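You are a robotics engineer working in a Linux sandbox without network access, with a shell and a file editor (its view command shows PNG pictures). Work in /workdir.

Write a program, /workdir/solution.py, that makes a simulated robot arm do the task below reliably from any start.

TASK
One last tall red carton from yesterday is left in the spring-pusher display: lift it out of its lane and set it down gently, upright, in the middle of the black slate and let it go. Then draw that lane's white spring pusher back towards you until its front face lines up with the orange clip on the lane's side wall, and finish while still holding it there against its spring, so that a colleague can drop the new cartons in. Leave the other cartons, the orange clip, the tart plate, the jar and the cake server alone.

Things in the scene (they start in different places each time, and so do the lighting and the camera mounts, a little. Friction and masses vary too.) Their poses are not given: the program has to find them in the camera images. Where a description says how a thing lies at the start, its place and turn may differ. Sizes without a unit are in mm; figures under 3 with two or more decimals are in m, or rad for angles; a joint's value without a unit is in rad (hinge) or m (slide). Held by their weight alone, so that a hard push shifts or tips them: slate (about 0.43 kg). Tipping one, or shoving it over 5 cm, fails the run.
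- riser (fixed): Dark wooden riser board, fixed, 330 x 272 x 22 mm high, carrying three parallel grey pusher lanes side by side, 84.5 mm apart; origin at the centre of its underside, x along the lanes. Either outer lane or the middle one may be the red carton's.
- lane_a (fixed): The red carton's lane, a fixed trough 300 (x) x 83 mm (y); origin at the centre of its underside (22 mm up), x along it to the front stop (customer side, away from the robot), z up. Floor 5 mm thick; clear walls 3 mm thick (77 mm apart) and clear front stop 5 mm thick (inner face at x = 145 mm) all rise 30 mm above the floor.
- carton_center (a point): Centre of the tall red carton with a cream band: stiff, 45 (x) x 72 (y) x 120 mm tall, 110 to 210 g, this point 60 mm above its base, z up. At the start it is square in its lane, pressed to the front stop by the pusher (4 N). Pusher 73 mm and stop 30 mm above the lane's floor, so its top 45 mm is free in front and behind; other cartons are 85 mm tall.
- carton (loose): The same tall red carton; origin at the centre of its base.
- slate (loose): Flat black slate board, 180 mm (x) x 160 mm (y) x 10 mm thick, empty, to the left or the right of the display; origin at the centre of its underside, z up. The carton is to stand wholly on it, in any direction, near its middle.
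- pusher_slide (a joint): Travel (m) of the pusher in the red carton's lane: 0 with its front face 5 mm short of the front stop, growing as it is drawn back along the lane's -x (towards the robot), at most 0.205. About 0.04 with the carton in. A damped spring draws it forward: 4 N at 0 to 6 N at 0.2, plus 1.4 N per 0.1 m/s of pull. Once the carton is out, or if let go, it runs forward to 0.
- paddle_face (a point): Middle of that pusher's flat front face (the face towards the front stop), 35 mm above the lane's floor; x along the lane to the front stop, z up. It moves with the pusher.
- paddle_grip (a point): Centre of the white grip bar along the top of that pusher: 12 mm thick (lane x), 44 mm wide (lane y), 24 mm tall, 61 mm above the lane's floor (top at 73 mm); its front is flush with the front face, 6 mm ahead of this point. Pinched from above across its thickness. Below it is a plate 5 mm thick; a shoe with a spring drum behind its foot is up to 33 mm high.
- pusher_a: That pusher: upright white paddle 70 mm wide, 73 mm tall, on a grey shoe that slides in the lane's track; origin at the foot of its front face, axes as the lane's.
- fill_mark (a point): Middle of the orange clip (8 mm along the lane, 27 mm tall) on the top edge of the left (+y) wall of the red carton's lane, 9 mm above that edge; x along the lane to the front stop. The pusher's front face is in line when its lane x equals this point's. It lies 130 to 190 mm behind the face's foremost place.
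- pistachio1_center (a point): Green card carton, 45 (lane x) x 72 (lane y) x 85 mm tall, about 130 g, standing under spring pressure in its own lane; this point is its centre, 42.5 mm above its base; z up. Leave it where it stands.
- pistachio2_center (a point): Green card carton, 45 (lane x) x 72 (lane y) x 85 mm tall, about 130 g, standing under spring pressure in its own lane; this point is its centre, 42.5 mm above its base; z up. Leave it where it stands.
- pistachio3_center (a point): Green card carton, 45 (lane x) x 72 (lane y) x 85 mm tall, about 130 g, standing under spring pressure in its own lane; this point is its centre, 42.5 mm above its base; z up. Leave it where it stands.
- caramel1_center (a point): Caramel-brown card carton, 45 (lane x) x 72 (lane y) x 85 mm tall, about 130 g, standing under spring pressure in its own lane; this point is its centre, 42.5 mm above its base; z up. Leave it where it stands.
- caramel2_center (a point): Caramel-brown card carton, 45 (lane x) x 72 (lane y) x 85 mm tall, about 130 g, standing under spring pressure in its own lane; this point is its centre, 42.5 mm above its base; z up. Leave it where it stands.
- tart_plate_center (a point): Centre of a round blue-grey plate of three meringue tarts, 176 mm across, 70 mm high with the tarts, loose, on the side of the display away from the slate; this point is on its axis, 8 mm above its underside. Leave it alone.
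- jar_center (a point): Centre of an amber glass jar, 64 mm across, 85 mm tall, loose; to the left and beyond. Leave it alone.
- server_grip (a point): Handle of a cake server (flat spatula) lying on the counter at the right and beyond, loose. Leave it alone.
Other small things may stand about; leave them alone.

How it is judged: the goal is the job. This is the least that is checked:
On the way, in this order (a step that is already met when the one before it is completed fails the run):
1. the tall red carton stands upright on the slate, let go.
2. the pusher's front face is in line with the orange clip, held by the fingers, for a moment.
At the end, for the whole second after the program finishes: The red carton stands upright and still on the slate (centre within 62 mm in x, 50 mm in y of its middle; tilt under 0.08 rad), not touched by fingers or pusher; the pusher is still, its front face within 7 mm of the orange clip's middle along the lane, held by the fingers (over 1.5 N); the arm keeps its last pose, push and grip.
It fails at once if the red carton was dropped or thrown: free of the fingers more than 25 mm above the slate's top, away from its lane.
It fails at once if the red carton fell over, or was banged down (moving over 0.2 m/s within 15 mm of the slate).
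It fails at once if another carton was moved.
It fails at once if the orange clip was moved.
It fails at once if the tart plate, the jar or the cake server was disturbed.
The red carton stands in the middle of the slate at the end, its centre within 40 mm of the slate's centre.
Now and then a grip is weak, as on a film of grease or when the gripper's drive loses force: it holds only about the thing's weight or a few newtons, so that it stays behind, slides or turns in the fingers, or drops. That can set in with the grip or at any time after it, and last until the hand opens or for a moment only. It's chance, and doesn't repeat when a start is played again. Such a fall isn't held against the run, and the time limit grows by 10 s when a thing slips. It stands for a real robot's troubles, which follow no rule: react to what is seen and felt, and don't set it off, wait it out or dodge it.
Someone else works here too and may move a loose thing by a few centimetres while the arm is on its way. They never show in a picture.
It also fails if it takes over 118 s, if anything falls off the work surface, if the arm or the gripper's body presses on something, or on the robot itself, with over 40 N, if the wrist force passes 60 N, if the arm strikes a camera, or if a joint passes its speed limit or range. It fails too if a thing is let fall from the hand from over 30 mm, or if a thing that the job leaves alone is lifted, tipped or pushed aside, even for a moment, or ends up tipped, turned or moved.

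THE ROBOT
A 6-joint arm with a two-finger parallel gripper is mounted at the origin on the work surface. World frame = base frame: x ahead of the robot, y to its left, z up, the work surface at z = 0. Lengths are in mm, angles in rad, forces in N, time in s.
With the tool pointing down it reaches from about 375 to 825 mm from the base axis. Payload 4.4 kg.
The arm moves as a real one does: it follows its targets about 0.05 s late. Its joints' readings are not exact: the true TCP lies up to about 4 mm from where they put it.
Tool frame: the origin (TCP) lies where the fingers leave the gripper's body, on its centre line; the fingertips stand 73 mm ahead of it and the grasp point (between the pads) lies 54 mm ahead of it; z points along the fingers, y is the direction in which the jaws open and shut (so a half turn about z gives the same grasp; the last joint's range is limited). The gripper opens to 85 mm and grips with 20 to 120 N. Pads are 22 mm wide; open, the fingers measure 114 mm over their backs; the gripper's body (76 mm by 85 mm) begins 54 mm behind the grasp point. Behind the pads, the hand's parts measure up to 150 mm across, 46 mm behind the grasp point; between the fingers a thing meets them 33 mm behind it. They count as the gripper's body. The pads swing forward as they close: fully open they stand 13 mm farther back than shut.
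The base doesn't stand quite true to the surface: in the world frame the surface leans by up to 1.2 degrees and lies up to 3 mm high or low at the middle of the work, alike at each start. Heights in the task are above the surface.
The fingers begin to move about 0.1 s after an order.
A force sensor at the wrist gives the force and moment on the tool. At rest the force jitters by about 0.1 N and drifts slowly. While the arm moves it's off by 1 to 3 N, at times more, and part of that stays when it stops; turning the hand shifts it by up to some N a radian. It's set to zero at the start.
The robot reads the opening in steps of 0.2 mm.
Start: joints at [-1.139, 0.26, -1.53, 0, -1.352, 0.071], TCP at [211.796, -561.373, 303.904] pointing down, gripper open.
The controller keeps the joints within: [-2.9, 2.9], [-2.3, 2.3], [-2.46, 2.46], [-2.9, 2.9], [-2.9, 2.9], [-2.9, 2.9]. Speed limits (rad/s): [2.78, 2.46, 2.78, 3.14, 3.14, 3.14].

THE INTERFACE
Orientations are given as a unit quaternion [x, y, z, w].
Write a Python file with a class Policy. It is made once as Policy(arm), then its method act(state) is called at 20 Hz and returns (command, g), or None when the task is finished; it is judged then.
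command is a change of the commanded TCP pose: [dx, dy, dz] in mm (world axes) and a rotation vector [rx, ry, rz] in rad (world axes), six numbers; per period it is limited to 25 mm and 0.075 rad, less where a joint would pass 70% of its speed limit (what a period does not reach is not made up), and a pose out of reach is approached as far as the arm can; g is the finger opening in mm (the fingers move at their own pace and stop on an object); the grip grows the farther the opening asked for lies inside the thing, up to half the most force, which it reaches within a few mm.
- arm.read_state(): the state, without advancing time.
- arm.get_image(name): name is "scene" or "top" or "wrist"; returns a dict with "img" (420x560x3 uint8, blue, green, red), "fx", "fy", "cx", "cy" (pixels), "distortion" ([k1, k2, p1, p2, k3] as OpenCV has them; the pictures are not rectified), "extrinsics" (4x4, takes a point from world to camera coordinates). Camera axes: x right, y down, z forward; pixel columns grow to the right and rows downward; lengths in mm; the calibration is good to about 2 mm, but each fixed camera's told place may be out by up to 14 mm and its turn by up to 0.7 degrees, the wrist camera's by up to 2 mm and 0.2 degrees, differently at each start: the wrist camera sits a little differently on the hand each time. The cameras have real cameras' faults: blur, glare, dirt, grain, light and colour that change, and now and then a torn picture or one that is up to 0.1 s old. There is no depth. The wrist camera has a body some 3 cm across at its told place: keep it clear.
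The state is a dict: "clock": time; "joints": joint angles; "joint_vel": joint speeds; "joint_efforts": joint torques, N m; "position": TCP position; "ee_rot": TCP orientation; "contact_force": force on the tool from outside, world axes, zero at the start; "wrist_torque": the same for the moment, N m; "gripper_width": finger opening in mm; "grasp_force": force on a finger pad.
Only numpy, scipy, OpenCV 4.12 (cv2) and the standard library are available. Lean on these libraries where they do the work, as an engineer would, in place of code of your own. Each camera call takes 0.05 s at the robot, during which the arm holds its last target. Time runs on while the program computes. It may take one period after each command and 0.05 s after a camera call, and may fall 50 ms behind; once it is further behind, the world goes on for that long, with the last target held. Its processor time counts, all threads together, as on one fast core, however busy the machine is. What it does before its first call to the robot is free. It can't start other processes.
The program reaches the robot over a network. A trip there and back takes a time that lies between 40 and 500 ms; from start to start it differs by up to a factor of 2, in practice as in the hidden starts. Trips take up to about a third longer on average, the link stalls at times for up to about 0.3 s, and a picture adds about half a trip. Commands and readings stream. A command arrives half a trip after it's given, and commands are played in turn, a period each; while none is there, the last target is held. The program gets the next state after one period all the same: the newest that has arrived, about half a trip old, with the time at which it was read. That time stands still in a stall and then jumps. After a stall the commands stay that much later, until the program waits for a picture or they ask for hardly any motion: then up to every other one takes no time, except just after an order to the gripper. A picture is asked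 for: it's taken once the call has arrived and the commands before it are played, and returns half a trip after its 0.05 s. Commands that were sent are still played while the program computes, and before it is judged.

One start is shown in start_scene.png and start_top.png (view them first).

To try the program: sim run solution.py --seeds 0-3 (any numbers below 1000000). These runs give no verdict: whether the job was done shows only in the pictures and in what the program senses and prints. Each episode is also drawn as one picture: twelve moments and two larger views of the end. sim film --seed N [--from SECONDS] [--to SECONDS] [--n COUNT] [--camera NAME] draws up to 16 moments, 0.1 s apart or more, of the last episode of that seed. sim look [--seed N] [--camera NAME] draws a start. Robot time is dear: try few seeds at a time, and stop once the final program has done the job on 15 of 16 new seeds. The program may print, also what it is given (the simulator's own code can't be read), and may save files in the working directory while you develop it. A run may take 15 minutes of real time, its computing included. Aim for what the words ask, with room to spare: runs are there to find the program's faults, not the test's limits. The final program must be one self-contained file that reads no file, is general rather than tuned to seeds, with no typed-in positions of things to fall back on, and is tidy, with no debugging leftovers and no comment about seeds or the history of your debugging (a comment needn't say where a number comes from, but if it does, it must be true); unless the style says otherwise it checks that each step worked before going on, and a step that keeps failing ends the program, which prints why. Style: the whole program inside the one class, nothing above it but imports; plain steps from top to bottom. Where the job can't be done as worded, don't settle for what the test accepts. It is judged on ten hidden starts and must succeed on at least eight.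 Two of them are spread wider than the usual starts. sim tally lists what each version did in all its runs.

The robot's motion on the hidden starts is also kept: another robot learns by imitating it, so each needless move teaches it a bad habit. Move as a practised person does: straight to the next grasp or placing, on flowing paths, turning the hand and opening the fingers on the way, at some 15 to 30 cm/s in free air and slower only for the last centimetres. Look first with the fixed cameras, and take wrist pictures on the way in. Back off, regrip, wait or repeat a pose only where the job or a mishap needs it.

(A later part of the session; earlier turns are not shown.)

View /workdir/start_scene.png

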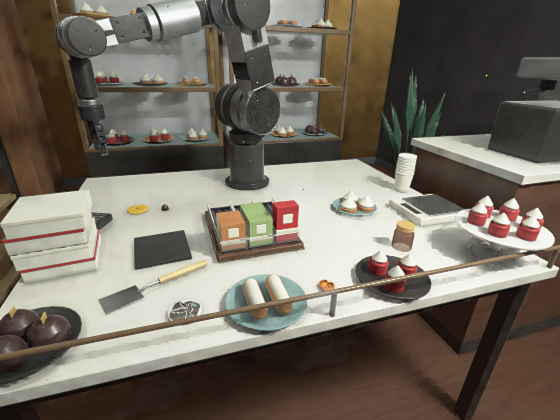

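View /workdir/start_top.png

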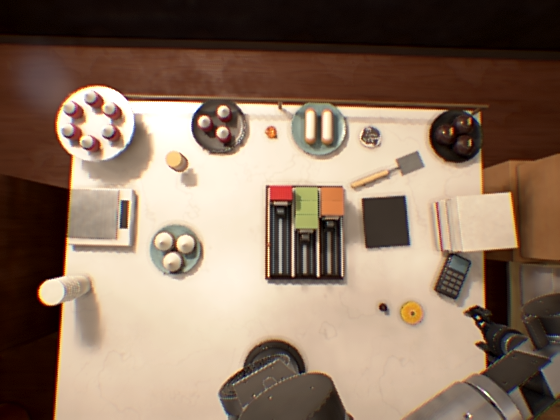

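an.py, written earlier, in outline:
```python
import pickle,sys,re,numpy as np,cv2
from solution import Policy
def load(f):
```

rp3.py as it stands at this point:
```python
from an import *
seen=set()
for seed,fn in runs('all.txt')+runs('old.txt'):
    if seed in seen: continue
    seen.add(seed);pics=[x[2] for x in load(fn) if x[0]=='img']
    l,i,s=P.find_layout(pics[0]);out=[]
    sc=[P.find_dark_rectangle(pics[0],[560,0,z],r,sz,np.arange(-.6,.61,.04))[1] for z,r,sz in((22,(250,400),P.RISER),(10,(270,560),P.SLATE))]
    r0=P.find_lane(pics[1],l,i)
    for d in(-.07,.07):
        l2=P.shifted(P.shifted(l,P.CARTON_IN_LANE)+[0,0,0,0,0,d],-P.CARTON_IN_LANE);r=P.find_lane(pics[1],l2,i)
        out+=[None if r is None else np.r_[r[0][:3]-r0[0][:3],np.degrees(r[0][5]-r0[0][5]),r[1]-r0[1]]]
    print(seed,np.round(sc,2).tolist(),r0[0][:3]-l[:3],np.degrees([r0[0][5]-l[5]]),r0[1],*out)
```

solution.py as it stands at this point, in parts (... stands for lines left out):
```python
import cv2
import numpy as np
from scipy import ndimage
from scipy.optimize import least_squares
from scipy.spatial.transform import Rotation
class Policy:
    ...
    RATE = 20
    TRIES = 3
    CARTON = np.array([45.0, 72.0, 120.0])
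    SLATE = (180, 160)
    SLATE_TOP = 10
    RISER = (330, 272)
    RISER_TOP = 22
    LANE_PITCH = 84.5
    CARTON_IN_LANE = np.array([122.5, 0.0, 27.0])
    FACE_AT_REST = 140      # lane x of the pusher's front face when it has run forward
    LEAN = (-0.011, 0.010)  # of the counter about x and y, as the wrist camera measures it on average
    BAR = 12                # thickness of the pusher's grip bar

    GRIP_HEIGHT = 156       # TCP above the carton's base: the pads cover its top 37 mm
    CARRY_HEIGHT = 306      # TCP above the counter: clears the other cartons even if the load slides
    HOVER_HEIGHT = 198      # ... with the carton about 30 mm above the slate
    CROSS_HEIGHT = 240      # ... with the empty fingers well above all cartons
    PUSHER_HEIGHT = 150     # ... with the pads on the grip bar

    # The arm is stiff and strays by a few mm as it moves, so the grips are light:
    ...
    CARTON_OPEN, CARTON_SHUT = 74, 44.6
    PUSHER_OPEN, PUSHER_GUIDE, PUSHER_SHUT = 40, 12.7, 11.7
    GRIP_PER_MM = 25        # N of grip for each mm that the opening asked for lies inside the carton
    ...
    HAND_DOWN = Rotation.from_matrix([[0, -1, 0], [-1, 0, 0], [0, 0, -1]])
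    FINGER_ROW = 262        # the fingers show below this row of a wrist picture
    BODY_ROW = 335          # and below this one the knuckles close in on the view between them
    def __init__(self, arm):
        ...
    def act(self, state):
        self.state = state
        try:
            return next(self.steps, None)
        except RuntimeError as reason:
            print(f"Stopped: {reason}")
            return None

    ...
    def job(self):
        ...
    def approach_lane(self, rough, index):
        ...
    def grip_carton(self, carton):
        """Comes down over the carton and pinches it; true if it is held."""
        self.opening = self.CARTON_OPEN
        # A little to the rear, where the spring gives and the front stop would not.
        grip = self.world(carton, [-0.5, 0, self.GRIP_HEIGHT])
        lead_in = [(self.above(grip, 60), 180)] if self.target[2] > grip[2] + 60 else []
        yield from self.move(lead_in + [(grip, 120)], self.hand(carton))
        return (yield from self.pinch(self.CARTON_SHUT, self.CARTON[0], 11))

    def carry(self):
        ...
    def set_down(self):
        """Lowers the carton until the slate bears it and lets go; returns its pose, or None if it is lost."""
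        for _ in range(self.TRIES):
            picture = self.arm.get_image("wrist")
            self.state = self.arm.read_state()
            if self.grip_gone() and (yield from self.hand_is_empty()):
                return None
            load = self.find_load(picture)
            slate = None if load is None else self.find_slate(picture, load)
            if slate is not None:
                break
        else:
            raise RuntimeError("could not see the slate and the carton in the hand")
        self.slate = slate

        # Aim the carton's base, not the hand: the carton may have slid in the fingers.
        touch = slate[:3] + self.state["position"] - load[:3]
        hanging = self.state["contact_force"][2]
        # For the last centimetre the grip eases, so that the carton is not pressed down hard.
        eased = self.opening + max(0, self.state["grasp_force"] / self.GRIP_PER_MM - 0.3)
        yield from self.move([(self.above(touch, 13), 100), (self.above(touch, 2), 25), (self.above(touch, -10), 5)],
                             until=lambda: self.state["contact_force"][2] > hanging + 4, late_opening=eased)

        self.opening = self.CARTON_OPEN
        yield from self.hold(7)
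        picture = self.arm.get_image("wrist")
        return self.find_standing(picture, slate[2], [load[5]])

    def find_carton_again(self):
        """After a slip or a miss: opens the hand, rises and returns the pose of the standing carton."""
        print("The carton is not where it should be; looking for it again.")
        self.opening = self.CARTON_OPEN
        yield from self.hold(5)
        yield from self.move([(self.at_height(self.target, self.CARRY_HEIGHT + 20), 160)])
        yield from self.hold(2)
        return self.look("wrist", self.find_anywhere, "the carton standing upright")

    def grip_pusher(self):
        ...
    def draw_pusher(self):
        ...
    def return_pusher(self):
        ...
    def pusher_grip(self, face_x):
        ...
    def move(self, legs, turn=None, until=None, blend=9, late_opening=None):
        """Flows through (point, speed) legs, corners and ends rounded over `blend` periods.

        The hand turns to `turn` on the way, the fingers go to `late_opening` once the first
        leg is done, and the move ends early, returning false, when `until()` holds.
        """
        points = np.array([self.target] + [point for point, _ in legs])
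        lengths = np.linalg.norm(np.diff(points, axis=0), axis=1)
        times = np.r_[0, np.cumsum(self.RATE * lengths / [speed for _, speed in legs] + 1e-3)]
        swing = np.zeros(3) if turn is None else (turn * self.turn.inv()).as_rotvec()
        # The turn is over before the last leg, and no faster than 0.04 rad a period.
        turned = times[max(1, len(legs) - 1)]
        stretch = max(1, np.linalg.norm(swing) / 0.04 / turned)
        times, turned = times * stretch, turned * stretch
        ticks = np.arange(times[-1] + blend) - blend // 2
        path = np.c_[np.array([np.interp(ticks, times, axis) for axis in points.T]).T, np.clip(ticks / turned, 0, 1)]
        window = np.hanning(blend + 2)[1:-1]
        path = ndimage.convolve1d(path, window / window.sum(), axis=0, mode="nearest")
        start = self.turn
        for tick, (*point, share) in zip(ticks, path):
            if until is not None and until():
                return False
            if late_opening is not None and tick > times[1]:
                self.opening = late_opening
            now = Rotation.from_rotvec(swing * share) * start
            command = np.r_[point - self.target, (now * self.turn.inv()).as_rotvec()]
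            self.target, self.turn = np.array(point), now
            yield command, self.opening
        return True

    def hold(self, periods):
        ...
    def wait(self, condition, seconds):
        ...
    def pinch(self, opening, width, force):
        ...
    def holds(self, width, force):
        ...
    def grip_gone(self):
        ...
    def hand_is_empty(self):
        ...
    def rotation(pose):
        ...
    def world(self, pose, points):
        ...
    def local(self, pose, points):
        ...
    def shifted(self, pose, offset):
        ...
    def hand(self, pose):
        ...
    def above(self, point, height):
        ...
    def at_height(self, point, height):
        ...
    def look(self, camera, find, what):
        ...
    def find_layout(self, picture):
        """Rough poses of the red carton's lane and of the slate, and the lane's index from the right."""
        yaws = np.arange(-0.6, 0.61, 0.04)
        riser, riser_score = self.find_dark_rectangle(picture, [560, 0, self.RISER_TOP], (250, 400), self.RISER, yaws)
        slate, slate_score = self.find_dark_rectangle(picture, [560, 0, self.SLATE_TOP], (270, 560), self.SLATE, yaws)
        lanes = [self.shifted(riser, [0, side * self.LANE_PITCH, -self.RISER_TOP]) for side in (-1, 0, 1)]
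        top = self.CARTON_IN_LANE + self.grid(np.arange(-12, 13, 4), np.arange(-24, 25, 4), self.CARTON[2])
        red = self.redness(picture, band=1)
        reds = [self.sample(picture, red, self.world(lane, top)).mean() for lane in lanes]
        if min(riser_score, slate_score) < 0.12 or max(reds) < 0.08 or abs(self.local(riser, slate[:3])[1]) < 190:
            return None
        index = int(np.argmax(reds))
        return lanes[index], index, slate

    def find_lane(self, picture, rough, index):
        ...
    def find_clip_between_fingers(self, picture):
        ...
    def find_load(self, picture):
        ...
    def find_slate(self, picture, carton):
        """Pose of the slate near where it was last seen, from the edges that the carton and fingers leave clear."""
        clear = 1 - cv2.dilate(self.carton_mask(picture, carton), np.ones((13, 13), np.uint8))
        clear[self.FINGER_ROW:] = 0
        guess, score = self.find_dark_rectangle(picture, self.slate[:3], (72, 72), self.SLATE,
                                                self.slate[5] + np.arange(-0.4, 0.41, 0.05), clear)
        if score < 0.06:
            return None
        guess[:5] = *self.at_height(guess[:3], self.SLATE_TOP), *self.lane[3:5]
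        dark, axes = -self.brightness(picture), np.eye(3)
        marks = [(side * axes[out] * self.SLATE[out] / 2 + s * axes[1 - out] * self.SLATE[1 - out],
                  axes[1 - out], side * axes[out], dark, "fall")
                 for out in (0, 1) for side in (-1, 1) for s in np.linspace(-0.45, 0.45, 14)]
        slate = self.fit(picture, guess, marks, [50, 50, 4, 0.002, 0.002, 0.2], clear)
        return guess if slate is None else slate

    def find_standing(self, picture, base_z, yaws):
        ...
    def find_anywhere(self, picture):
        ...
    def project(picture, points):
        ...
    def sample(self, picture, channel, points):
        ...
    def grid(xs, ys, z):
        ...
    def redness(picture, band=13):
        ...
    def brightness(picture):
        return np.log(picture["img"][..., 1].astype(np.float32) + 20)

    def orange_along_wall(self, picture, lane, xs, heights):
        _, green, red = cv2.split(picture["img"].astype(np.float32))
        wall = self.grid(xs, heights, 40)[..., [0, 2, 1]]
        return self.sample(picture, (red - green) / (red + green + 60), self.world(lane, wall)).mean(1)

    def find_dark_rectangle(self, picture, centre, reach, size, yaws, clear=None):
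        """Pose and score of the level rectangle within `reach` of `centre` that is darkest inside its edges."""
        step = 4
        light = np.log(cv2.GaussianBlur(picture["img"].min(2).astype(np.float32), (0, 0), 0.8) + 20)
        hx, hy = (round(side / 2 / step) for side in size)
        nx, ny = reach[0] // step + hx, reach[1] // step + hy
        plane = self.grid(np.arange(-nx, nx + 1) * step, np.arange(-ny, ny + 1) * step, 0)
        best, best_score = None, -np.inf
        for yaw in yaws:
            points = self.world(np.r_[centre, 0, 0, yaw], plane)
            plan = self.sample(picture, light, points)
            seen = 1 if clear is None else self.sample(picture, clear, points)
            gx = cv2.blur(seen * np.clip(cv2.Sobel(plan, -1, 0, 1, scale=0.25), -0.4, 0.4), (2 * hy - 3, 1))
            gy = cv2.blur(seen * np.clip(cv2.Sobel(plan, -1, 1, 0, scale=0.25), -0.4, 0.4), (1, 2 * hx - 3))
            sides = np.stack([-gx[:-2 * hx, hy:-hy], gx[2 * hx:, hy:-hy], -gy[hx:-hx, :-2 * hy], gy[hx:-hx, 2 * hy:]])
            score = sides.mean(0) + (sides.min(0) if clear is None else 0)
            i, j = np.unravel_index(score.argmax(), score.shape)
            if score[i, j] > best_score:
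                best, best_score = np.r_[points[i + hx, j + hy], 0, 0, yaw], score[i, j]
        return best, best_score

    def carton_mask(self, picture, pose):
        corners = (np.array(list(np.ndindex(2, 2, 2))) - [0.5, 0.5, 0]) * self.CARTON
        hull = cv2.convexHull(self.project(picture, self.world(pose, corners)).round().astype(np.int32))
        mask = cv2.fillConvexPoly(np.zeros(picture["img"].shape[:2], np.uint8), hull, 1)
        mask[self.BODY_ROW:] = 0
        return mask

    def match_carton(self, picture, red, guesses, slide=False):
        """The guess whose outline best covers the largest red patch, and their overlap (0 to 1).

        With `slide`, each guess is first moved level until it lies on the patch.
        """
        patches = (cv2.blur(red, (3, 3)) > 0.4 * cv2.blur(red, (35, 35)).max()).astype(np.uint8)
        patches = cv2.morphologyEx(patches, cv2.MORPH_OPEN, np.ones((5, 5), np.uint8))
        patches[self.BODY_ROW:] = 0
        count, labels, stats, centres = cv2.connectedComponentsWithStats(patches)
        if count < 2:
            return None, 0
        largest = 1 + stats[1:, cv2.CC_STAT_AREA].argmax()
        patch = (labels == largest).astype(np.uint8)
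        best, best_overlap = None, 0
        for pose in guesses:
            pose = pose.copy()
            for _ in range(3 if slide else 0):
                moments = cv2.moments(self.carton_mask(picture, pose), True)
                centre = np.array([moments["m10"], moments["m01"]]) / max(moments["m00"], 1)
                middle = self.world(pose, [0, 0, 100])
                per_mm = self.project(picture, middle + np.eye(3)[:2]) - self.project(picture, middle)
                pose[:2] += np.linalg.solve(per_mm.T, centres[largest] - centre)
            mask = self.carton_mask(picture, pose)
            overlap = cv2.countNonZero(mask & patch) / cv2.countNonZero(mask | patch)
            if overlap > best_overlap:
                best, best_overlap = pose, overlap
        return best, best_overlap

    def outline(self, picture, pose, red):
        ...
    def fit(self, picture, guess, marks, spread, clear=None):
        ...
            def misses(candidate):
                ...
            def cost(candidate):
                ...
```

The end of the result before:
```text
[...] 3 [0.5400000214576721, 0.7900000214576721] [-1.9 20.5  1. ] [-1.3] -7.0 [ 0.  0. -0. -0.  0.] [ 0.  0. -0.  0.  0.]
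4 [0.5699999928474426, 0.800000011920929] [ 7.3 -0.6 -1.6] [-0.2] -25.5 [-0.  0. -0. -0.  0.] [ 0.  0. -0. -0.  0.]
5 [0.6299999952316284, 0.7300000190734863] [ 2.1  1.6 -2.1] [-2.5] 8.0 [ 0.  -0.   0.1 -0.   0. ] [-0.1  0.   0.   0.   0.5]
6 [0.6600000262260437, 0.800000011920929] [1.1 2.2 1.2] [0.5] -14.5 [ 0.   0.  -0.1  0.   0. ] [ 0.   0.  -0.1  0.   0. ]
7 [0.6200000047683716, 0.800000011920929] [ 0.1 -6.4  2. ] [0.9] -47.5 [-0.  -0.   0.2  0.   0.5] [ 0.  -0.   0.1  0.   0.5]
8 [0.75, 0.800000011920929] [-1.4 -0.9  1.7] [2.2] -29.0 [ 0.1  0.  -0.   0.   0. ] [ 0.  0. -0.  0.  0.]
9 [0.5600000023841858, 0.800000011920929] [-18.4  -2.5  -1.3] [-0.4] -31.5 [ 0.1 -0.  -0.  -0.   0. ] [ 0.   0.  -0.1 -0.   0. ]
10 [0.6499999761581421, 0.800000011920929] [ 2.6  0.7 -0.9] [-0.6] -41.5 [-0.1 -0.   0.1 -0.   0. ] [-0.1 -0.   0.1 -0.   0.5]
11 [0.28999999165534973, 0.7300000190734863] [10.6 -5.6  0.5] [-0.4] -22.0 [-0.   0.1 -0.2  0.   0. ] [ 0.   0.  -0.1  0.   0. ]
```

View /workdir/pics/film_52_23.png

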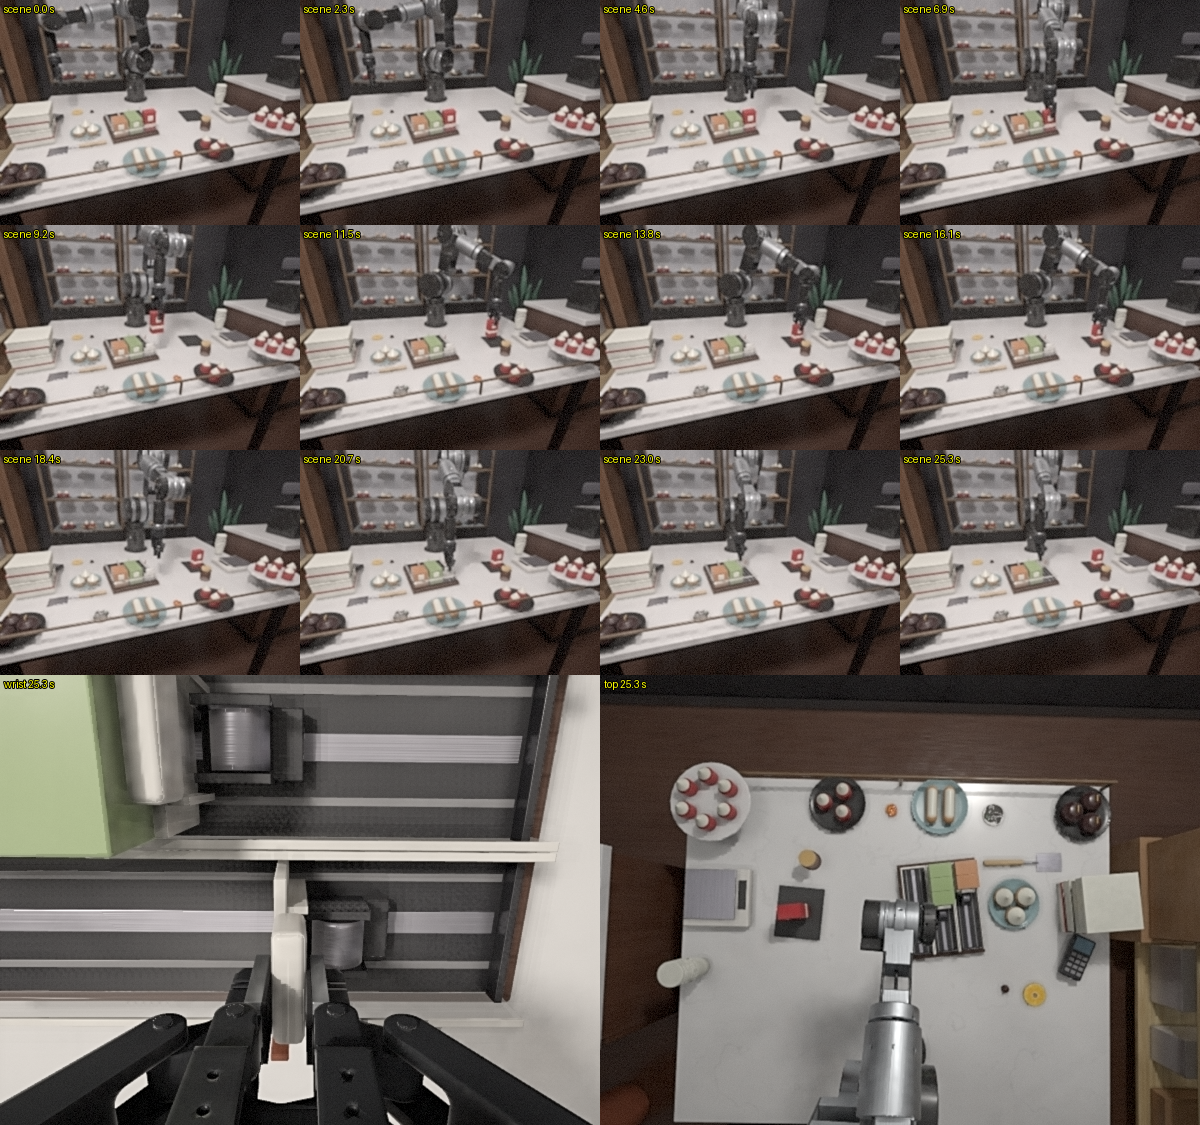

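```bash
cd /workdir; cat > inj.txt <<'E'

_W=Policy
class Policy(_W):
    n={}
    def first(s,k):
        s.n[k]=s.n.get(k,0)+1; return s.n[k]==1
    def carry(s):
        if s.first('c'):
            s.opening=47; yield from s.hold(2)
            s.CARTON_SHUT=44.6
        return (yield from super().carry())
    def set_down(s):
        s.bias=s.first('s')
        return (yield from super().set_down())
    def find_slate(s,p,c):
        r=super().find_slate(p,c)
        if getattr(s,'bias',0): r=r+[22,-20,0,0,0,0]; s.bias=0
        return r
    def draw_pusher(s):
        if s.first('d'):
            yield from s.move([(s.pusher_grip(40),140)]); return False
        s.clip_x+=7*s.first('e')
        return (yield from super().draw_pusher())
E
cat solution.py wrap.txt inj.txt > devi.py; sim run devi.py --seeds 24-25 | tee last.txt; python3 an.py
cat > sb.py <<'E'
from an import *
import solution
seen=set()
for seed,fn in runs('all.txt')+runs('old.txt'):
    if seed in seen: continue
    seen.add(seed);pic=next(x[2] for x in load(fn) if x[0]=='img')
    l,i,s=P.find_layout(pic);p=dict(pic);p['img']=pic['img'].copy()
    c=P.project(pic,P.world(s,[[x*110,y*100,0] for x,y in((1,1),(1,-1),(-1,-1),(-1,1))])).astype(np.int32)
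    m=cv2.fillConvexPoly(np.zeros((420,560),np.uint8),c,1);p['img']=cv2.inpaint(p['img'],m,3,cv2.INPAINT_TELEA)
    r=P.find_dark_rectangle(p,[560,0,10],(270,560),P.SLATE,np.arange(-.6,.61,.04));print(seed,s[:2],r[0][:2],'%.2f'%r[1])
E
python3 sb.py
```

```text
seed 24: ran (40.8 s, 0.75 s of it while the program computed)
  peaks (forces smoothed over 0.04 s; joint_speed as a share of its limit): {'wrist_N': 26.01, 'joint_speed': 0.22}; upsets: ['slate was moved 35 mm at 16.1 s']
  printed:
    d/L14276005.pk
    The carton is not where it should be; looking for it again.
    The pusher is not held as it should be; taking it again.
    Done: the carton is on the slate and the pusher is held at the clip.
seed 25: ran (39.1 s, 0.71 s of it while the program computed)
  peaks (forces smoothed over 0.04 s; joint_speed as a share of its limit): {'wrist_N': 25.32, 'joint_speed': 0.27}
  printed:
    d/L14276196.pk
    The carton is not where it should be; looking for it again.
    The pusher is not held as it should be; taking it again.
    Done: the carton is on the slate and the pusher is held at the clip.
seed 24 drawn, picture: /workdir/pics/film_54_24.png
seed 25 drawn, picture: /workdir/pics/film_54_25.png
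2 run
24 lean [-0.6  0.6  1.5] slate-prior [0.3 0.1 0.2] load [ -1.5  -2.5 153. ] touch-pred 3.3 placed [-0.1  0.2  1.4] clip 1.0 [0.1] face 6.3
      {'approach_': (2, 64), 'grip_cart': (22, 117), 'carry': (16, 128), 'find_cart': (1, 29), 'set_down': (27, 81), 'grip_push': (19, 118), 'draw_push': (10, 73), 'return_pu': (9, 37), '': (10, 1)} grip 14 12
25 lean [-0.6  0.5 -6.2] slate-prior [ 0.2 -0.   0.5] load [ -0.5  -0.2 152.3] touch-pred 5.7 placed [ 1.3 -0.3  1.7] clip -11.5 [-10.9] face -6.1
      {'approach_': (3, 61), 'grip_cart': (19, 118), 'carry': (6, 118), 'find_cart': (0, 21), 'set_down': (27, 85), 'grip_push': (20, 97), 'draw_push': (10, 76), 'return_pu': (9, 37), '': (6, 1)} grip 14 12
12 [ 495.2 -207.5] [365.1 131.9] 0.43
13 [ 492. -364.] [482.7 -86.5] 0.43
14 [495.4 386.9] [357.1 168. ] 0.52
15 [ 464. -412.] [403.7 -47.7] 0.39
16 [446.9 331.9] [448.6 -55.1] 0.44
17 [408. 256.] [448.8 -35.2] 0.46
18 [480.9 380.2] [469.4 -71.5] 0.46
19 [ 521.5 -420.4] [ 447.8 -203.7] 0.40
20 [425.4 323.8] [429.5 -95.7] 0.41
21 [400.4 388.5] [493.8 -25.4] 0.45
22 [ 542.5 -312.2] [ 399.5 -114.2] 0.41
23 [452.7 313.6] [ 402.6 -131.8] 0.48
0 [603.  274.5] [ 391.8 -176.9] 0.40
1 [ 561.9 -248.1] [452.2 108.4] 0.47
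2 [591.2 321.5] [372.6 -83. ] 0.45
3 [526.3 242.8] [ 340. -116.] 0.58
4 [ 392.9 -226.9] [455.1 119.9] 0.45
5 [482.1 345.2] [861.3 235. ] 0.37
6 [ 464.4 -308.6] [357.6   7.8] 0.42
7 [620.9 342. ] [431.6 -64.4] 0.42
8 [508. 224.] [417.4 -37.7] 0.42
9 [ 584. -356.] [467.6 100.9] 0.51
10 [ 530.9 -273.4] [398.4 113.7] 0.40
11 [ 474.6 -432.9] [ 380.5 -118.1] 0.25
```

```bash
cd /workdir; python3 - <<'E'
s=open('solution.py').read()
def rep(a,b):
    global s
    assert a in s,a
    s=s.replace(a,b)
rep("""        slate, slate_score = self.find_dark_rectangle(picture, [560, 0, self.SLATE_TOP], (270, 560), self.SLATE, yaws)
""","""        beside = 1 - self.box_mask(picture, riser, [*self.RISER, 0])
        slate, slate_score = self.find_dark_rectangle(picture, [560, 0, self.SLATE_TOP], (270, 560), self.SLATE, yaws, beside)
""")
rep(" or abs(self.local(riser, slate[:3])[1]) < 190","")
rep("min(riser_score, slate_score) < 0.12","riser_score < 0.12 or slate_score < 0.25")
rep("0.05), clear)","0.05), clear, all_sides=False)")
rep("size, yaws, clear=None):","size, yaws, clear=None, all_sides=True):")
rep('''that is darkest inside its edges."""''','''that is darkest inside its edges.

        Only pixels in the mask `clear` count. With `all_sides`, the weakest side counts extra.
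        """''')
rep("if clear is None else 0)","if all_sides else 0)")
i=s.index("    def carton_mask");j=s.index("    def match_carton")
s=s[:i]+'''    def box_mask(self, picture, pose, size):
        corners = (np.array(list(np.ndindex(2, 2, 2))) - [0.5, 0.5, 0]) * size
        hull = cv2.convexHull(self.project(picture, self.world(pose, corners)).round().astype(np.int32))
        return cv2.fillConvexPoly(np.zeros(picture["img"].shape[:2], np.uint8), hull, 1)

    def carton_mask(self, picture, pose):
        mask = self.box_mask(picture, pose, self.CARTON)
        mask[self.BODY_ROW:] = 0
        return mask

'''+s[j:]
rep("""        stretch = max(1, np.linalg.norm(swing) / 0.04 / turned)
        times, turned = times * stretch, turned * stretch
""","""        extra = max(0, np.linalg.norm(swing) / 0.04 - turned)
        times, turned = times + extra * np.minimum(times / turned, 1), turned + extra
""")
rep("""        self.state = state
        try:""","""        self.state = state
        if not self.grip_gone():
            self.last_held = state["position"]
        try:""")
rep("""        lead_in = [""","""        self.last_held = grip
        lead_in = [""")
rep("""        yield from self.move([(self.at_height(self.target, self.CARRY_HEIGHT + 20), 160)])
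""","""        yield from self.move([(self.at_height(self.target, self.CARRY_HEIGHT), 160),
                              (self.at_height(self.last_held, self.CARRY_HEIGHT + 20), 200)])
""")
rep("opens the hand, rises and returns the pose of the standing carton.","looks down where the carton was last held; returns its pose.")
rep("""        picture = self.arm.get_image("wrist")
        return self.find_standing(picture, slate[2], [load[5]])""","""        return self.find_standing(self.arm.get_image("wrist"), slate[2], [load[5]])""")
rep("""    LEAN = (-0.011, 0.010)  # of the counter about x and y, as the wrist camera measures it on average
    BAR = 12                # thickness of the pusher's grip bar
""","""    BAR = 12                # thickness of the pusher's grip bar
    LEAN = (-0.011, 0.010)  # the counter's usual lean about x and y; each run refines it
""")
open('solution.py','w').write(s)
E
cat solution.py; python3 rp3.py | cut -c1-100 | head -30; python3 -c "
from an import *
for seed,fn in runs('all.txt')+runs('old.txt'):
    L=load(fn);r=P.find_layout(L[0][2]);o=next(x[2] for x in L if x[0]=='res');print(seed,(r[2]-o[2])[:2],end=';')"
```

```text
import cv2
import numpy as np
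from scipy import ndimage
from scipy.optimize import least_squares
from scipy.spatial.transform import Rotation


class Policy:
    """Moves the red carton to the slate, then holds its pusher back at the orange clip.

    A pose is (x, y, z, lean about world x, lean about world y, yaw), in mm and rad.
    The origin of the lane's pose lies on the counter below the lane's centre, that of the
    carton in the centre of its base and that of the slate in the centre of its top.
    """

    RATE = 20
    TRIES = 3

    CARTON = np.array([45.0, 72.0, 120.0])
    SLATE = (180, 160)
    SLATE_TOP = 10
    RISER = (330, 272)
    RISER_TOP = 22
    LANE_PITCH = 84.5
    CARTON_IN_LANE = np.array([122.5, 0.0, 27.0])
    FACE_AT_REST = 140      # lane x of the pusher's front face when it has run forward
    BAR = 12                # thickness of the pusher's grip bar
    LEAN = (-0.011, 0.010)  # the counter's usual lean about x and y; each run refines it

    GRIP_HEIGHT = 156       # TCP above the carton's base: the pads cover its top 37 mm
    CARRY_HEIGHT = 306      # TCP above the counter: clears the other cartons even if the load slides
    HOVER_HEIGHT = 198      # ... with the carton about 30 mm above the slate
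    CROSS_HEIGHT = 240      # ... with the empty fingers well above all cartons
    PUSHER_HEIGHT = 150     # ... with the pads on the grip bar

    # The arm is stiff and strays by a few mm as it moves, so the grips are light:
    # the pads then slide before the wrist force gets near its limit.
    CARTON_OPEN, CARTON_SHUT = 74, 44.6
    PUSHER_OPEN, PUSHER_GUIDE, PUSHER_SHUT = 40, 12.7, 11.7
    GRIP_PER_MM = 25        # N of grip for each mm that the opening asked for lies inside the carton

    # Fingers down, jaws along the lane, wrist camera on the lane's right.
    HAND_DOWN = Rotation.from_matrix([[0, -1, 0], [-1, 0, 0], [0, 0, -1]])
    FINGER_ROW = 262        # the fingers show below this row of a wrist picture
    BODY_ROW = 335          # and below this one the knuckles close in on the view between them

    def __init__(self, arm):
        self.arm = arm
        self.steps = self.job()

    def act(self, state):
        self.state = state
        if not self.grip_gone():
            self.last_held = state["position"]
        try:
            return next(self.steps, None)
        except RuntimeError as reason:
            print(f"Stopped: {reason}")
            return None

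    # ------------------------------------------------------------------ the job

    def job(self):
        self.target = np.array(self.state["position"], float)
        self.turn = Rotation.from_quat(self.state["ee_rot"])
        self.opening = self.CARTON_OPEN

        # 1. Find the display and the slate from above.
        rough_lane, lane_index, self.slate = self.look("top", self.find_layout, "the display and the slate")

        # 2. On the way in, measure the lane and the clip with the wrist camera.
        self.lane, self.clip_x = yield from self.approach_lane(rough_lane, lane_index)
        self.slate[:2] += self.lane[:2] - rough_lane[:2]
        self.slate[:5] = *self.at_height(self.slate[:3], self.SLATE_TOP), *self.lane[3:5]

        # 3. Stand the carton in the middle of the slate; fetch it again if it slips away.
        carton = self.shifted(self.lane, self.CARTON_IN_LANE)
        for _ in range(self.TRIES + 1):
            held = (yield from self.grip_carton(carton)) and (yield from self.carry())
            carton = (yield from self.set_down()) if held else None
            if carton is None:
                carton = yield from self.find_carton_again()
            if np.linalg.norm(carton[:2] - self.slate[:2]) < 20:
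                break
        else:
            raise RuntimeError("the carton could not be stood in the middle of the slate")

        # 4. Take the pusher, draw it back to the clip and keep it there.
        for _ in range(self.TRIES):
            if (yield from self.grip_pusher()) and (yield from self.draw_pusher()):
                print("Done: the carton is on the slate and the pusher is held at the clip.")
                return
            yield from self.return_pusher()
        raise RuntimeError("the pusher could not be held at the clip")

    def approach_lane(self, rough, index):
        """Goes above the carton; returns the lane's pose and the clip's lane x.

        The later viewpoints serve only if glare or dirt spoils the first.
        """
        for viewpoint in ([118, 8, 295], [100, 25, 275], [135, -5, 265], [110, 10, 320]):
            yield from self.move([(self.world(rough, viewpoint), 290)], self.hand(rough), blend=13)
            yield from self.hold(2)
            found = self.find_lane(self.arm.get_image("wrist"), rough, index)
            if found is not None:
                return found
        raise RuntimeError("could not see the lane and its clip")

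    def grip_carton(self, carton):
        """Comes down over the carton and pinches it; true if it is held."""
        self.opening = self.CARTON_OPEN
        # A little to the rear, where the spring gives and the front stop would not.
        grip = self.world(carton, [-0.5, 0, self.GRIP_HEIGHT])
        self.last_held = grip
        lead_in = [(self.above(grip, 60), 180)] if self.target[2] > grip[2] + 60 else []
        yield from self.move(lead_in + [(grip, 120)], self.hand(carton))
        return (yield from self.pinch(self.CARTON_SHUT, self.CARTON[0], 11))

    def carry(self):
        """Lifts the carton clear and brings it just over the slate; true if it is still held."""
        over_slate = self.at_height(self.slate[:3], self.CARRY_HEIGHT)
        hover = self.at_height(self.slate[:3], self.HOVER_HEIGHT)
        for _ in range(self.TRIES):
            lifted = self.at_height(self.target, self.CARRY_HEIGHT)
            distance = np.linalg.norm(over_slate - lifted)
            if distance < 55:
                legs, turn = [(self.at_height(self.target, self.HOVER_HEIGHT), 120), (hover, 120)], None
            else:
                legs = [(lifted, 160), (over_slate + (lifted - over_slate) * 50 / distance, 250), (hover, 170)]
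                turn = self.hand(self.lane)
            if (yield from self.move(legs, turn, until=self.grip_gone)):
                yield from self.hold(2)
                return True
            if (yield from self.hand_is_empty()):
                return False
        raise RuntimeError("the grip on the carton keeps fading")

    def set_down(self):
        """Lowers the carton until the slate bears it and lets go; returns its pose, or None if it is lost."""
        for _ in range(self.TRIES):
            picture = self.arm.get_image("wrist")
            self.state = self.arm.read_state()
            if self.grip_gone() and (yield from self.hand_is_empty()):
                return None
            load = self.find_load(picture)
            slate = None if load is None else self.find_slate(picture, load)
            if slate is not None:
                break
        else:
            raise RuntimeError("could not see the slate and the carton in the hand")
        self.slate = slate

        # Aim the carton's base, not the hand: the carton may have slid in the fingers.
        touch = slate[:3] + self.state["position"] - load[:3]
        hanging = self.state["contact_force"][2]
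        # For the last centimetre the grip eases, so that the carton is not pressed down hard.
        eased = self.opening + max(0, self.state["grasp_force"] / self.GRIP_PER_MM - 0.3)
        yield from self.move([(self.above(touch, 13), 100), (self.above(touch, 2), 25), (self.above(touch, -10), 5)],
                             until=lambda: self.state["contact_force"][2] > hanging + 4, late_opening=eased)

        self.opening = self.CARTON_OPEN
        yield from self.hold(7)
        return self.find_standing(self.arm.get_image("wrist"), slate[2], [load[5]])

    def find_carton_again(self):
        """After a slip or a miss: looks down where the carton was last held; returns its pose."""
        print("The carton is not where it should be; looking for it again.")
        self.opening = self.CARTON_OPEN
        yield from self.hold(5)
        yield from self.move([(self.at_height(self.target, self.CARRY_HEIGHT), 160),
                              (self.at_height(self.last_held, self.CARRY_HEIGHT + 20), 200)])
        yield from self.hold(2)
        return self.look("wrist", self.find_anywhere, "the carton standing upright")

    def grip_pusher(self):
        """Rises, crosses to the front of the lane and closes round the grip bar; true if it is felt."""
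        grip = self.pusher_grip(self.FACE_AT_REST - 2)
        legs = [(grip, 100)]
        if np.linalg.norm(self.target - grip) > 10:
            legs = [(self.at_height(self.target, self.CROSS_HEIGHT), 170),
                    (self.above(grip, 80), 250), (self.above(grip, 35), 170)] + legs
        yield from self.move(legs, self.hand(self.lane), late_opening=self.PUSHER_OPEN)
        return (yield from self.pinch(self.PUSHER_GUIDE, self.BAR, 1.2))

    def draw_pusher(self):
        """Draws the pusher's face to the clip and pinches it there; true if it rests in line."""
        yield from self.move([(self.pusher_grip(self.clip_x), 140)], blend=13)
        for _ in range(self.TRIES):
            yield from self.hold(4)
            if not (yield from self.pinch(self.PUSHER_SHUT, self.BAR, 6)):
                return False
            yield from self.wait(lambda: np.abs(self.state["joint_vel"]).max() < 0.01, 2)
            seen_x = self.find_clip_between_fingers(self.arm.get_image("wrist"))
            yield from self.hold(1)
            if not self.holds(self.BAR, 3):
                return False
            clip_x = self.clip_x if seen_x is None else (self.clip_x + seen_x) / 2
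            error = clip_x - (self.local(self.lane, self.state["position"])[0] + self.BAR / 2)
            if abs(error) < 3:
                return True
            self.opening = self.PUSHER_GUIDE
            yield from self.move([(self.target + self.rotation(self.lane).apply([error, 0, 0]), 20)])
            yield from self.hold(8)
        return False

    def return_pusher(self):
        """After a failed grip: guides the pusher to the front of its lane and lets it go."""
        print("The pusher is not held as it should be; taking it again.")
        self.opening = self.PUSHER_GUIDE
        yield from self.move([(self.pusher_grip(self.FACE_AT_REST - 2), 130)])
        self.opening = self.PUSHER_OPEN
        yield from self.hold(12)

    def pusher_grip(self, face_x):
        """Where the TCP holds the pusher when its front face is at this lane x."""
        return self.world(self.lane, [face_x - self.BAR / 2, 0, self.PUSHER_HEIGHT])

    # ------------------------------------------------------------------ motion

    def move(self, legs, turn=None, until=None, blend=9, late_opening=None):
        """Flows through (point, speed) legs, corners and ends rounded over `blend` periods.

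        The hand turns to `turn` on the way, the fingers go to `late_opening` once the first
        leg is done, and the move ends early, returning false, when `until()` holds.
        """
        points = np.array([self.target] + [point for point, _ in legs])
        lengths = np.linalg.norm(np.diff(points, axis=0), axis=1)
        times = np.r_[0, np.cumsum(self.RATE * lengths / [speed for _, speed in legs] + 1e-3)]
        swing = np.zeros(3) if turn is None else (turn * self.turn.inv()).as_rotvec()
        # The turn is over before the last leg, and no faster than 0.04 rad a period.
        turned = times[max(1, len(legs) - 1)]
        extra = max(0, np.linalg.norm(swing) / 0.04 - turned)
        times, turned = times + extra * np.minimum(times / turned, 1), turned + extra
        ticks = np.arange(times[-1] + blend) - blend // 2
        path = np.c_[np.array([np.interp(ticks, times, axis) for axis in points.T]).T, np.clip(ticks / turned, 0, 1)]
        window = np.hanning(blend + 2)[1:-1]
        path = ndimage.convolve1d(path, window / window.sum(), axis=0, mode="nearest")
        start = self.turn
        for tick, (*point, share) in zip(ticks, path):
            if until is not None and until():
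                return False
            if late_opening is not None and tick > times[1]:
                self.opening = late_opening
            now = Rotation.from_rotvec(swing * share) * start
            command = np.r_[point - self.target, (now * self.turn.inv()).as_rotvec()]
            self.target, self.turn = np.array(point), now
            yield command, self.opening
        return True

    def hold(self, periods):
        for _ in range(periods):
            yield np.zeros(6), self.opening

    def wait(self, condition, seconds):
        for _ in range(int(seconds * self.RATE)):
            if condition():
                return True
            yield from self.hold(1)
        return False

    def pinch(self, opening, width, force):
        """Closes on a thing of the given width, a little tighter if need be, until it is felt."""
        for tighter, seconds in ((0, 1.5), (0.4, 1.0), (0.8, 1.0)):
            self.opening = opening - tighter
            if (yield from self.wait(lambda: self.holds(width, force), seconds)):
                return True
        return False

    def holds(self, width, force):
        return abs(self.state["gripper_width"] - width) < 2 and self.state["grasp_force"] > force

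    def grip_gone(self):
        return self.state["grasp_force"] < 0.2

    def hand_is_empty(self):
        """Closes a little further to tell a lost carton from a grip that only faded."""
        self.opening = self.CARTON_SHUT - 1.3
        empty = yield from self.wait(lambda: self.state["gripper_width"] < self.CARTON_SHUT - 0.7 and self.grip_gone(), 1.2)
        self.opening = self.CARTON_SHUT
        return empty

    # ------------------------------------------------------------------ frames

    @staticmethod
    def rotation(pose):
        return Rotation.from_euler("zxy", [pose[5], pose[3], pose[4]])

    def world(self, pose, points):
        return pose[:3] + np.asarray(points, float) @ self.rotation(pose).as_matrix().T

    def local(self, pose, points):
        return (points - pose[:3]) @ self.rotation(pose).as_matrix()

    def shifted(self, pose, offset):
        return np.r_[self.world(pose, offset), pose[3:]]

    def hand(self, pose):
        return self.rotation(pose) * self.HAND_DOWN

    def above(self, point, height):
        return point + self.rotation(self.lane).apply([0, 0, height])

    def at_height(self, point, height):
        return self.above(point, height - self.local(self.lane, point)[2])

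    # ------------------------------------------------------------------ finding things

    def look(self, camera, find, what):
        """Returns what `find` makes of a picture, taking another if it finds nothing."""
        for _ in range(self.TRIES):
< truncated lines 311-362 >
...clip_between_fingers(self, picture):
        """Lane x of the clip, whose top shows beyond the pinched bar, or None if it does not."""
        xs = self.local(self.lane, self.state["position"])[0] + np.arange(-8, 20, 0.25)
        orange = ndimage.gaussian_filter1d(self.orange_along_wall(picture, self.lane, xs, np.arange(76, 82)), 10)
        return xs[orange.argmax()] if orange.max() - np.median(orange) > 0.04 else None

    def find_load(self, picture):
        """Pose of the carton in the hand, which may have slid down between the pads."""
        red = self.redness(picture)
        hand = np.r_[self.state["position"], self.lane[3:5], (self.turn * self.HAND_DOWN.inv()).as_euler("zxy")[0]]
        guesses = [self.shifted(hand, [0, 0, -self.GRIP_HEIGHT - slid]) for slid in range(-4, 37, 2)]
        guess, overlap = self.match_carton(picture, red, guesses)
        if overlap < 0.7:
            return None
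        load = self.fit(picture, guess, self.outline(picture, guess, red), [5, 5, 10, 0.005, 0.003, 0.01])
        return guess if load is None else load

    def find_slate(self, picture, carton):
        """Pose of the slate near where it was last seen, from the edges that the carton and fingers leave clear."""
        clear = 1 - cv2.dilate(self.carton_mask(picture, carton), np.ones((13, 13), np.uint8))
        clear[self.FINGER_ROW:] = 0
        guess, score = self.find_dark_rectangle(picture, self.slate[:3], (72, 72), self.SLATE,
                                                self.slate[5] + np.arange(-0.4, 0.41, 0.05), clear, all_sides=False)
        if score < 0.06:
            return None
        guess[:5] = *self.at_height(guess[:3], self.SLATE_TOP), *self.lane[3:5]
        dark, axes = -self.brightness(picture), np.eye(3)
        marks = [(side * axes[out] * self.SLATE[out] / 2 + s * axes[1 - out] * self.SLATE[1 - out],
                  axes[1 - out], side * axes[out], dark, "fall")
                 for out in (0, 1) for side in (-1, 1) for s in np.linspace(-0.45, 0.45, 14)]
        slate = self.fit(picture, guess, marks, [50, 50, 4, 0.002, 0.002, 0.2], clear)
        return guess if slate is None else slate

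    def find_standing(self, picture, base_z, yaws):
        """Pose of the carton if it stands upright at about this height; a slate beneath it is measured anew."""
        red = self.redness(picture)
        guesses = [np.r_[self.target[:2], base_z, self.lane[3:5], yaw] for yaw in yaws]
        guess, overlap = self.match_carton(picture, red, guesses, slide=True)
        if overlap < 0.8:
            return None
        carton = self.fit(picture, guess, self.outline(picture, guess, red), [50, 50, 4, 0.002, 0.002, 0.2])
        carton = guess if carton is None else carton
        if np.linalg.norm(carton[:2] - self.slate[:2]) < 70:
            slate = self.find_slate(picture, carton)
            self.slate = self.slate if slate is None else slate
        return carton

    def find_anywhere(self, picture):
        """Pose of the carton standing in its lane, on the slate or on the counter."""
        in_lane = self.shifted(self.lane, self.CARTON_IN_LANE)
        if self.match_carton(picture, self.redness(picture), [in_lane])[1] > 0.75:
            return in_lane
        # Half a turn of yaws, all within the last joint's range.
        yaws = np.arctan2(self.target[1], self.target[0]) + np.arange(-1.1, 2.05, 0.15)
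        return self.find_standing(picture, self.at_height(self.target, self.SLATE_TOP / 2)[2], yaws)

    # ------------------------------------------------------------------ picture tools

    @staticmethod
    def project(picture, points):
        extrinsics = np.asarray(picture["extrinsics"])
        seen = points @ extrinsics[:3, :3].T + extrinsics[:3, 3]
        flat = seen[..., :2] / seen[..., 2:]
        k1, k2, _, _, k3 = picture["distortion"]
        r2 = np.minimum((flat ** 2).sum(-1, keepdims=True), 1.5)
        flat = flat * (1 + r2 * (k1 + r2 * (k2 + r2 * k3)))
        return flat * [picture["fx"], picture["fy"]] + [picture["cx"], picture["cy"]]

    def sample(self, picture, channel, points):
        pixels = self.project(picture, points).astype(np.float32)
        return cv2.remap(channel, pixels, None, cv2.INTER_LINEAR, borderMode=cv2.BORDER_REPLICATE)

    @staticmethod
    def grid(xs, ys, z):
        return np.stack(np.broadcast_arrays(np.asarray(xs)[:, None], ys, float(z)), axis=-1)

    @staticmethod
    def redness(picture, band=13):
        blue, green, red = cv2.split(cv2.GaussianBlur(picture["img"].astype(np.float32), (0, 0), 0.7))
        # The closing paints over the carton's cream band.
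        return cv2.morphologyEx((red - 2 * green + blue) / (red + green + blue + 30), cv2.MORPH_CLOSE, np.ones((band, band)))

    @staticmethod
    def brightness(picture):
        return np.log(picture["img"][..., 1].astype(np.float32) + 20)

    def orange_along_wall(self, picture, lane, xs, heights):
        _, green, red = cv2.split(picture["img"].astype(np.float32))
        wall = self.grid(xs, heights, 40)[..., [0, 2, 1]]
        return self.sample(picture, (red - green) / (red + green + 60), self.world(lane, wall)).mean(1)

    def find_dark_rectangle(self, picture, centre, reach, size, yaws, clear=None, all_sides=True):
        """Pose and score of the level rectangle within `reach` of `centre` that is darkest inside its edges.

        Only pixels in the mask `clear` count. With `all_sides`, the weakest side counts extra.
        """
        step = 4
        light = np.log(cv2.GaussianBlur(picture["img"].min(2).astype(np.float32), (0, 0), 0.8) + 20)
        hx, hy = (round(side / 2 / step) for side in size)
        nx, ny = reach[0] // step + hx, reach[1] // step + hy
        plane = self.grid(np.arange(-nx, nx + 1) * step, np.arange(-ny, ny + 1) * step, 0)
        best, best_score = None, -np.inf
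        for yaw in yaws:
            points = self.world(np.r_[centre, 0, 0, yaw], plane)
            plan = self.sample(picture, light, points)
            seen = 1 if clear is None else self.sample(picture, clear, points)
            gx = cv2.blur(seen * np.clip(cv2.Sobel(plan, -1, 0, 1, scale=0.25), -0.4, 0.4), (2 * hy - 3, 1))
            gy = cv2.blur(seen * np.clip(cv2.Sobel(plan, -1, 1, 0, scale=0.25), -0.4, 0.4), (1, 2 * hx - 3))
            sides = np.stack([-gx[:-2 * hx, hy:-hy], gx[2 * hx:, hy:-hy], -gy[hx:-hx, :-2 * hy], gy[hx:-hx, 2 * hy:]])
            score = sides.mean(0) + (sides.min(0) if all_sides else 0)
            i, j = np.unravel_index(score.argmax(), score.shape)
            if score[i, j] > best_score:
                best, best_score = np.r_[points[i + hx, j + hy], 0, 0, yaw], score[i, j]
        return best, best_score

    def box_mask(self, picture, pose, size):
        corners = (np.array(list(np.ndindex(2, 2, 2))) - [0.5, 0.5, 0]) * size
        hull = cv2.convexHull(self.project(picture, self.world(pose, corners)).round().astype(np.int32))
        return cv2.fillConvexPoly(np.zeros(picture["img"].shape[:2], np.uint8), hull, 1)

    def carton_mask(self, picture, pose):
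        mask = self.box_mask(picture, pose, self.CARTON)
        mask[self.BODY_ROW:] = 0
        return mask

    def match_carton(self, picture, red, guesses, slide=False):
        """The guess whose outline best covers the largest red patch, and their overlap (0 to 1).

        With `slide`, each guess is first moved level until it lies on the patch.
        """
        patches = (cv2.blur(red, (3, 3)) > 0.4 * cv2.blur(red, (35, 35)).max()).astype(np.uint8)
        patches = cv2.morphologyEx(patches, cv2.MORPH_OPEN, np.ones((5, 5), np.uint8))
        patches[self.BODY_ROW:] = 0
        count, labels, stats, centres = cv2.connectedComponentsWithStats(patches)
        if count < 2:
            return None, 0
        largest = 1 + stats[1:, cv2.CC_STAT_AREA].argmax()
        patch = (labels == largest).astype(np.uint8)
        best, best_overlap = None, 0
        for pose in guesses:
            pose = pose.copy()
            for _ in range(3 if slide else 0):
                moments = cv2.moments(self.carton_mask(picture, pose), True)
                centre = np.array([moments["m10"], moments["m01"]]) / max(moments["m00"], 1)
                middle = self.world(pose, [0, 0, 100])
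                per_mm = self.project(picture, middle + np.eye(3)[:2]) - self.project(picture, middle)
                pose[:2] += np.linalg.solve(per_mm.T, centres[largest] - centre)
            mask = self.carton_mask(picture, pose)
            overlap = cv2.countNonZero(mask & patch) / cv2.countNonZero(mask | patch)
            if overlap > best_overlap:
                best, best_overlap = pose, overlap
        return best, best_overlap

    def outline(self, picture, pose, red):
        """Marks along those edges of the carton that bound it in the picture."""
        camera = self.local(pose, np.linalg.inv(picture["extrinsics"])[:3, 3])
        middle, half, axes = np.array([0, 0, self.CARTON[2] / 2]), self.CARTON / 2, np.eye(3)
        marks = []
        for k, i, j in np.ndindex(3, 2, 2):
            first, second = axes[k - 1] * (2 * i - 1), axes[k - 2] * (2 * j - 1)
            centre = middle + (first + second) * half
            if (first @ (camera - centre) > 0) != (second @ (camera - centre) > 0):
                across = np.cross(axes[k], camera - centre)
                across *= np.sign(across @ (first + second)) / np.linalg.norm(across)
                marks += [(centre + s * half[k] * axes[k], axes[k], across, red, "fall") for s in np.linspace(-0.75, 0.75, 7)]
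        return marks

    def fit(self, picture, guess, marks, spread, clear=None):
        """Refines a pose so that its marks meet their edges in a wrist picture; None if too few do.

        A mark is (point, direction along its edge, direction across it, channel, kind). The kind
        is "fall" (the channel drops across it) or the width of a bright line.
        `spread` is how far each part of the pose may be expected to lie from the guess.
        """
        pose = guess
        width = picture["img"].shape[1]
        for reach in (10, 5, 3):
            offsets = np.arange(-reach - 12, reach + 12.1, 0.25)
            found, looked = [], 0
            for point, along, across, channel, kind in marks:
                strip = self.world(pose, point + offsets[:, None, None] * across + np.linspace(-4, 4, 5)[:, None] * along)
                u, v = self.project(picture, strip[len(offsets) // 2, 2]).astype(int)
                lowest = self.BODY_ROW if kind == "fall" else self.FINGER_ROW
                if not (10 < u < width - 10 and 10 < v < lowest) or (clear is not None and not clear[v, u]):
                    continue
                looked += 1
                slope = ndimage.gaussian_filter1d(self.sample(picture, channel, strip).mean(1), 2.5, order=1)
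                if kind == "fall":
                    response = -slope
                else:
                    rise, fall = np.roll(slope, round(2 * kind)), -np.roll(slope, -round(2 * kind))
                    response = rise + fall + np.minimum(rise, fall)
                best = np.where(np.abs(offsets) <= reach, response, -np.inf).argmax()
                if abs(offsets[best]) < reach:
                    found.append((point, along, self.project(picture, strip[best, 2])))
            if len(found) < 12:
                return None
            points, alongs, pixels = map(np.array, zip(*found))

            def misses(candidate):
                start, ahead = self.project(picture, self.world(candidate, [points, points + alongs]))
                line, off = ahead - start, pixels - start
                return (line[:, 0] * off[:, 1] - line[:, 1] * off[:, 0]) / np.linalg.norm(line, axis=1)

            def cost(candidate):
                # Stray marks count less and less; the spread always counts in full.
                miss, scale = misses(candidate), reach / 5
                return np.r_[np.sign(miss) * scale * np.sqrt(np.log1p((miss / scale) ** 2)), (candidate - guess) / spread]

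            pose = least_squares(cost, pose, x_scale=[1, 1, 1, 0.005, 0.005, 0.005], ftol=1e-4, max_nfev=20).x
        return pose if np.sum(np.abs(misses(pose)) < 1.2) > 0.55 * looked else None
12 [0.49000000953674316, 0.800000011920929] [-1.3 -6.5  0.2] [-3.3] 0.0 [-0. -0. -0.  0.  0.] [-0. -
13 [0.4699999988079071, 0.800000011920929] [-14.2  -4.1   0.1] [-2.2] -17.5 [ 0.  0. -0. -0.  0.] [ 
14 [0.5699999928474426, 0.7900000214576721] [ 4.8 -8.  -0.8] [-1.3] -6.5 [-0.1  0.   0.   0.   0.5] 
15 [0.7300000190734863, 0.7799999713897705] [ -1.2 -13.7   2.1] [-0.5] -46.0 [-0.  0. -0.  0.  0.] [
16 [0.6800000071525574, 0.800000011920929] [ 9.3 -0.1  2.9] [1.5] -6.0 [ 0.   0.  -0.1 -0.   0. ] [ 
17 [0.5600000023841858, 0.7900000214576721] [10.9 -7.8  1.9] [-2.6] 1.0 [-0.  0. -0.  0.  0.] [-0.1 
18 [0.6700000166893005, 0.800000011920929] [ -8.3 -11.1   2.1] [-1.] -27.0 [ 0.  0. -0.  0.  0.] [ 0
19 [0.6499999761581421, 0.6200000047683716] [-13.5 -19.2   0.4] [-0.2] -44.5 [ 0. -0. -0.  0.  0.] [
20 [0.6800000071525574, 0.800000011920929] [-0.4  5.3  0.3] [0.3] 5.0 [-0.   0.  -0.1 -0.   0. ] [-0
21 [0.550000011920929, 0.800000011920929] [-11.6  -5.6  -1.1] [-1.4] -14.0 [ 0.1 -0.   0.  -0.   0. 
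22 [0.47999998927116394, 0.800000011920929] [ 8.7 -7.1  0.1] [3.3] -42.5 [ 0.  -0.  -0.1 -0.  -0.5] 
23 [0.7099999785423279, 0.800000011920929] [-2.8  1.7  1.2] [2.8] -33.0 [ 0.   0.  -0.1  0.   0. ] [
0 [0.5400000214576721, 0.6399999856948853] [-14.2   8.6   1.4] [-0.6] -14.0 [ 0.   0.  -0.1  0.   0.
1 [0.6000000238418579, 0.800000011920929] [  7.8 -15.8  -0.8] [-1.7] -5.0 [-0.  0.  0.  0.  0.] [0. 
2 [0.7099999785423279, 0.800000011920929] [-11.2 -10.    0.4] [0.1] 0.0 [ 0. -0.  0. -0.  0.] [ 0.  
3 [0.5400000214576721, 0.7900000214576721] [-1.9 20.5  1. ] [-1.3] -7.0 [ 0.  0. -0. -0.  0.] [ 0.  
4 [0.5699999928474426, 0.800000011920929] [ 7.3 -0.6 -1.6] [-0.2] -25.5 [-0.  0. -0. -0.  0.] [ 0.  
5 [0.6299999952316284, 0.7300000190734863] [ 2.1  1.6 -2.1] [-2.5] 8.0 [ 0.  -0.   0.1 -0.   0. ] [-
6 [0.6600000262260437, 0.800000011920929] [1.1 2.2 1.2] [0.5] -14.5 [ 0.   0.  -0.1  0.   0. ] [ 0. 
7 [0.6200000047683716, 0.800000011920929] [ 0.1 -6.4  2. ] [0.9] -47.5 [-0.  -0.   0.2  0.   0.5] [ 
8 [0.75, 0.800000011920929] [-1.4 -0.9  1.7] [2.2] -29.0 [ 0.1  0.  -0.   0.   0. ] [ 0.  0. -0.  0.
9 [0.5600000023841858, 0.800000011920929] [-18.4  -2.5  -1.3] [-0.4] -31.5 [ 0.1 -0.  -0.  -0.   0. 
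10 [0.6499999761581421, 0.800000011920929] [ 2.6  0.7 -0.9] [-0.6] -41.5 [-0.1 -0.   0.1 -0.   0. ] 
11 [0.28999999165534973, 0.7300000190734863] [10.6 -5.6  0.5] [-0.4] -22.0 [-0.   0.1 -0.2  0.   0. 
12 [0. 0.];13 [0. 0.];14 [0. 0.];15 [0. 0.];16 [0. 0.];17 [0. 0.];18 [0. 0.];19 [0. 0.];16 [0. 0.];17 [0. 0.];18 [0. 0.];19 [0. 0.];20 [0. 0.];21 [0. 0.];22 [0. 0.];23 [0. 0.];0 [0. 0.];1 [0. 0.];2 [0. 0.];3 [0. 0.];4 [0. 0.];5 [0. 0.];6 [0. 0.];7 [0. 0.];8 [0. 0.];9 [0. 0.];10 [0. 0.];11 [0. 0.];
```

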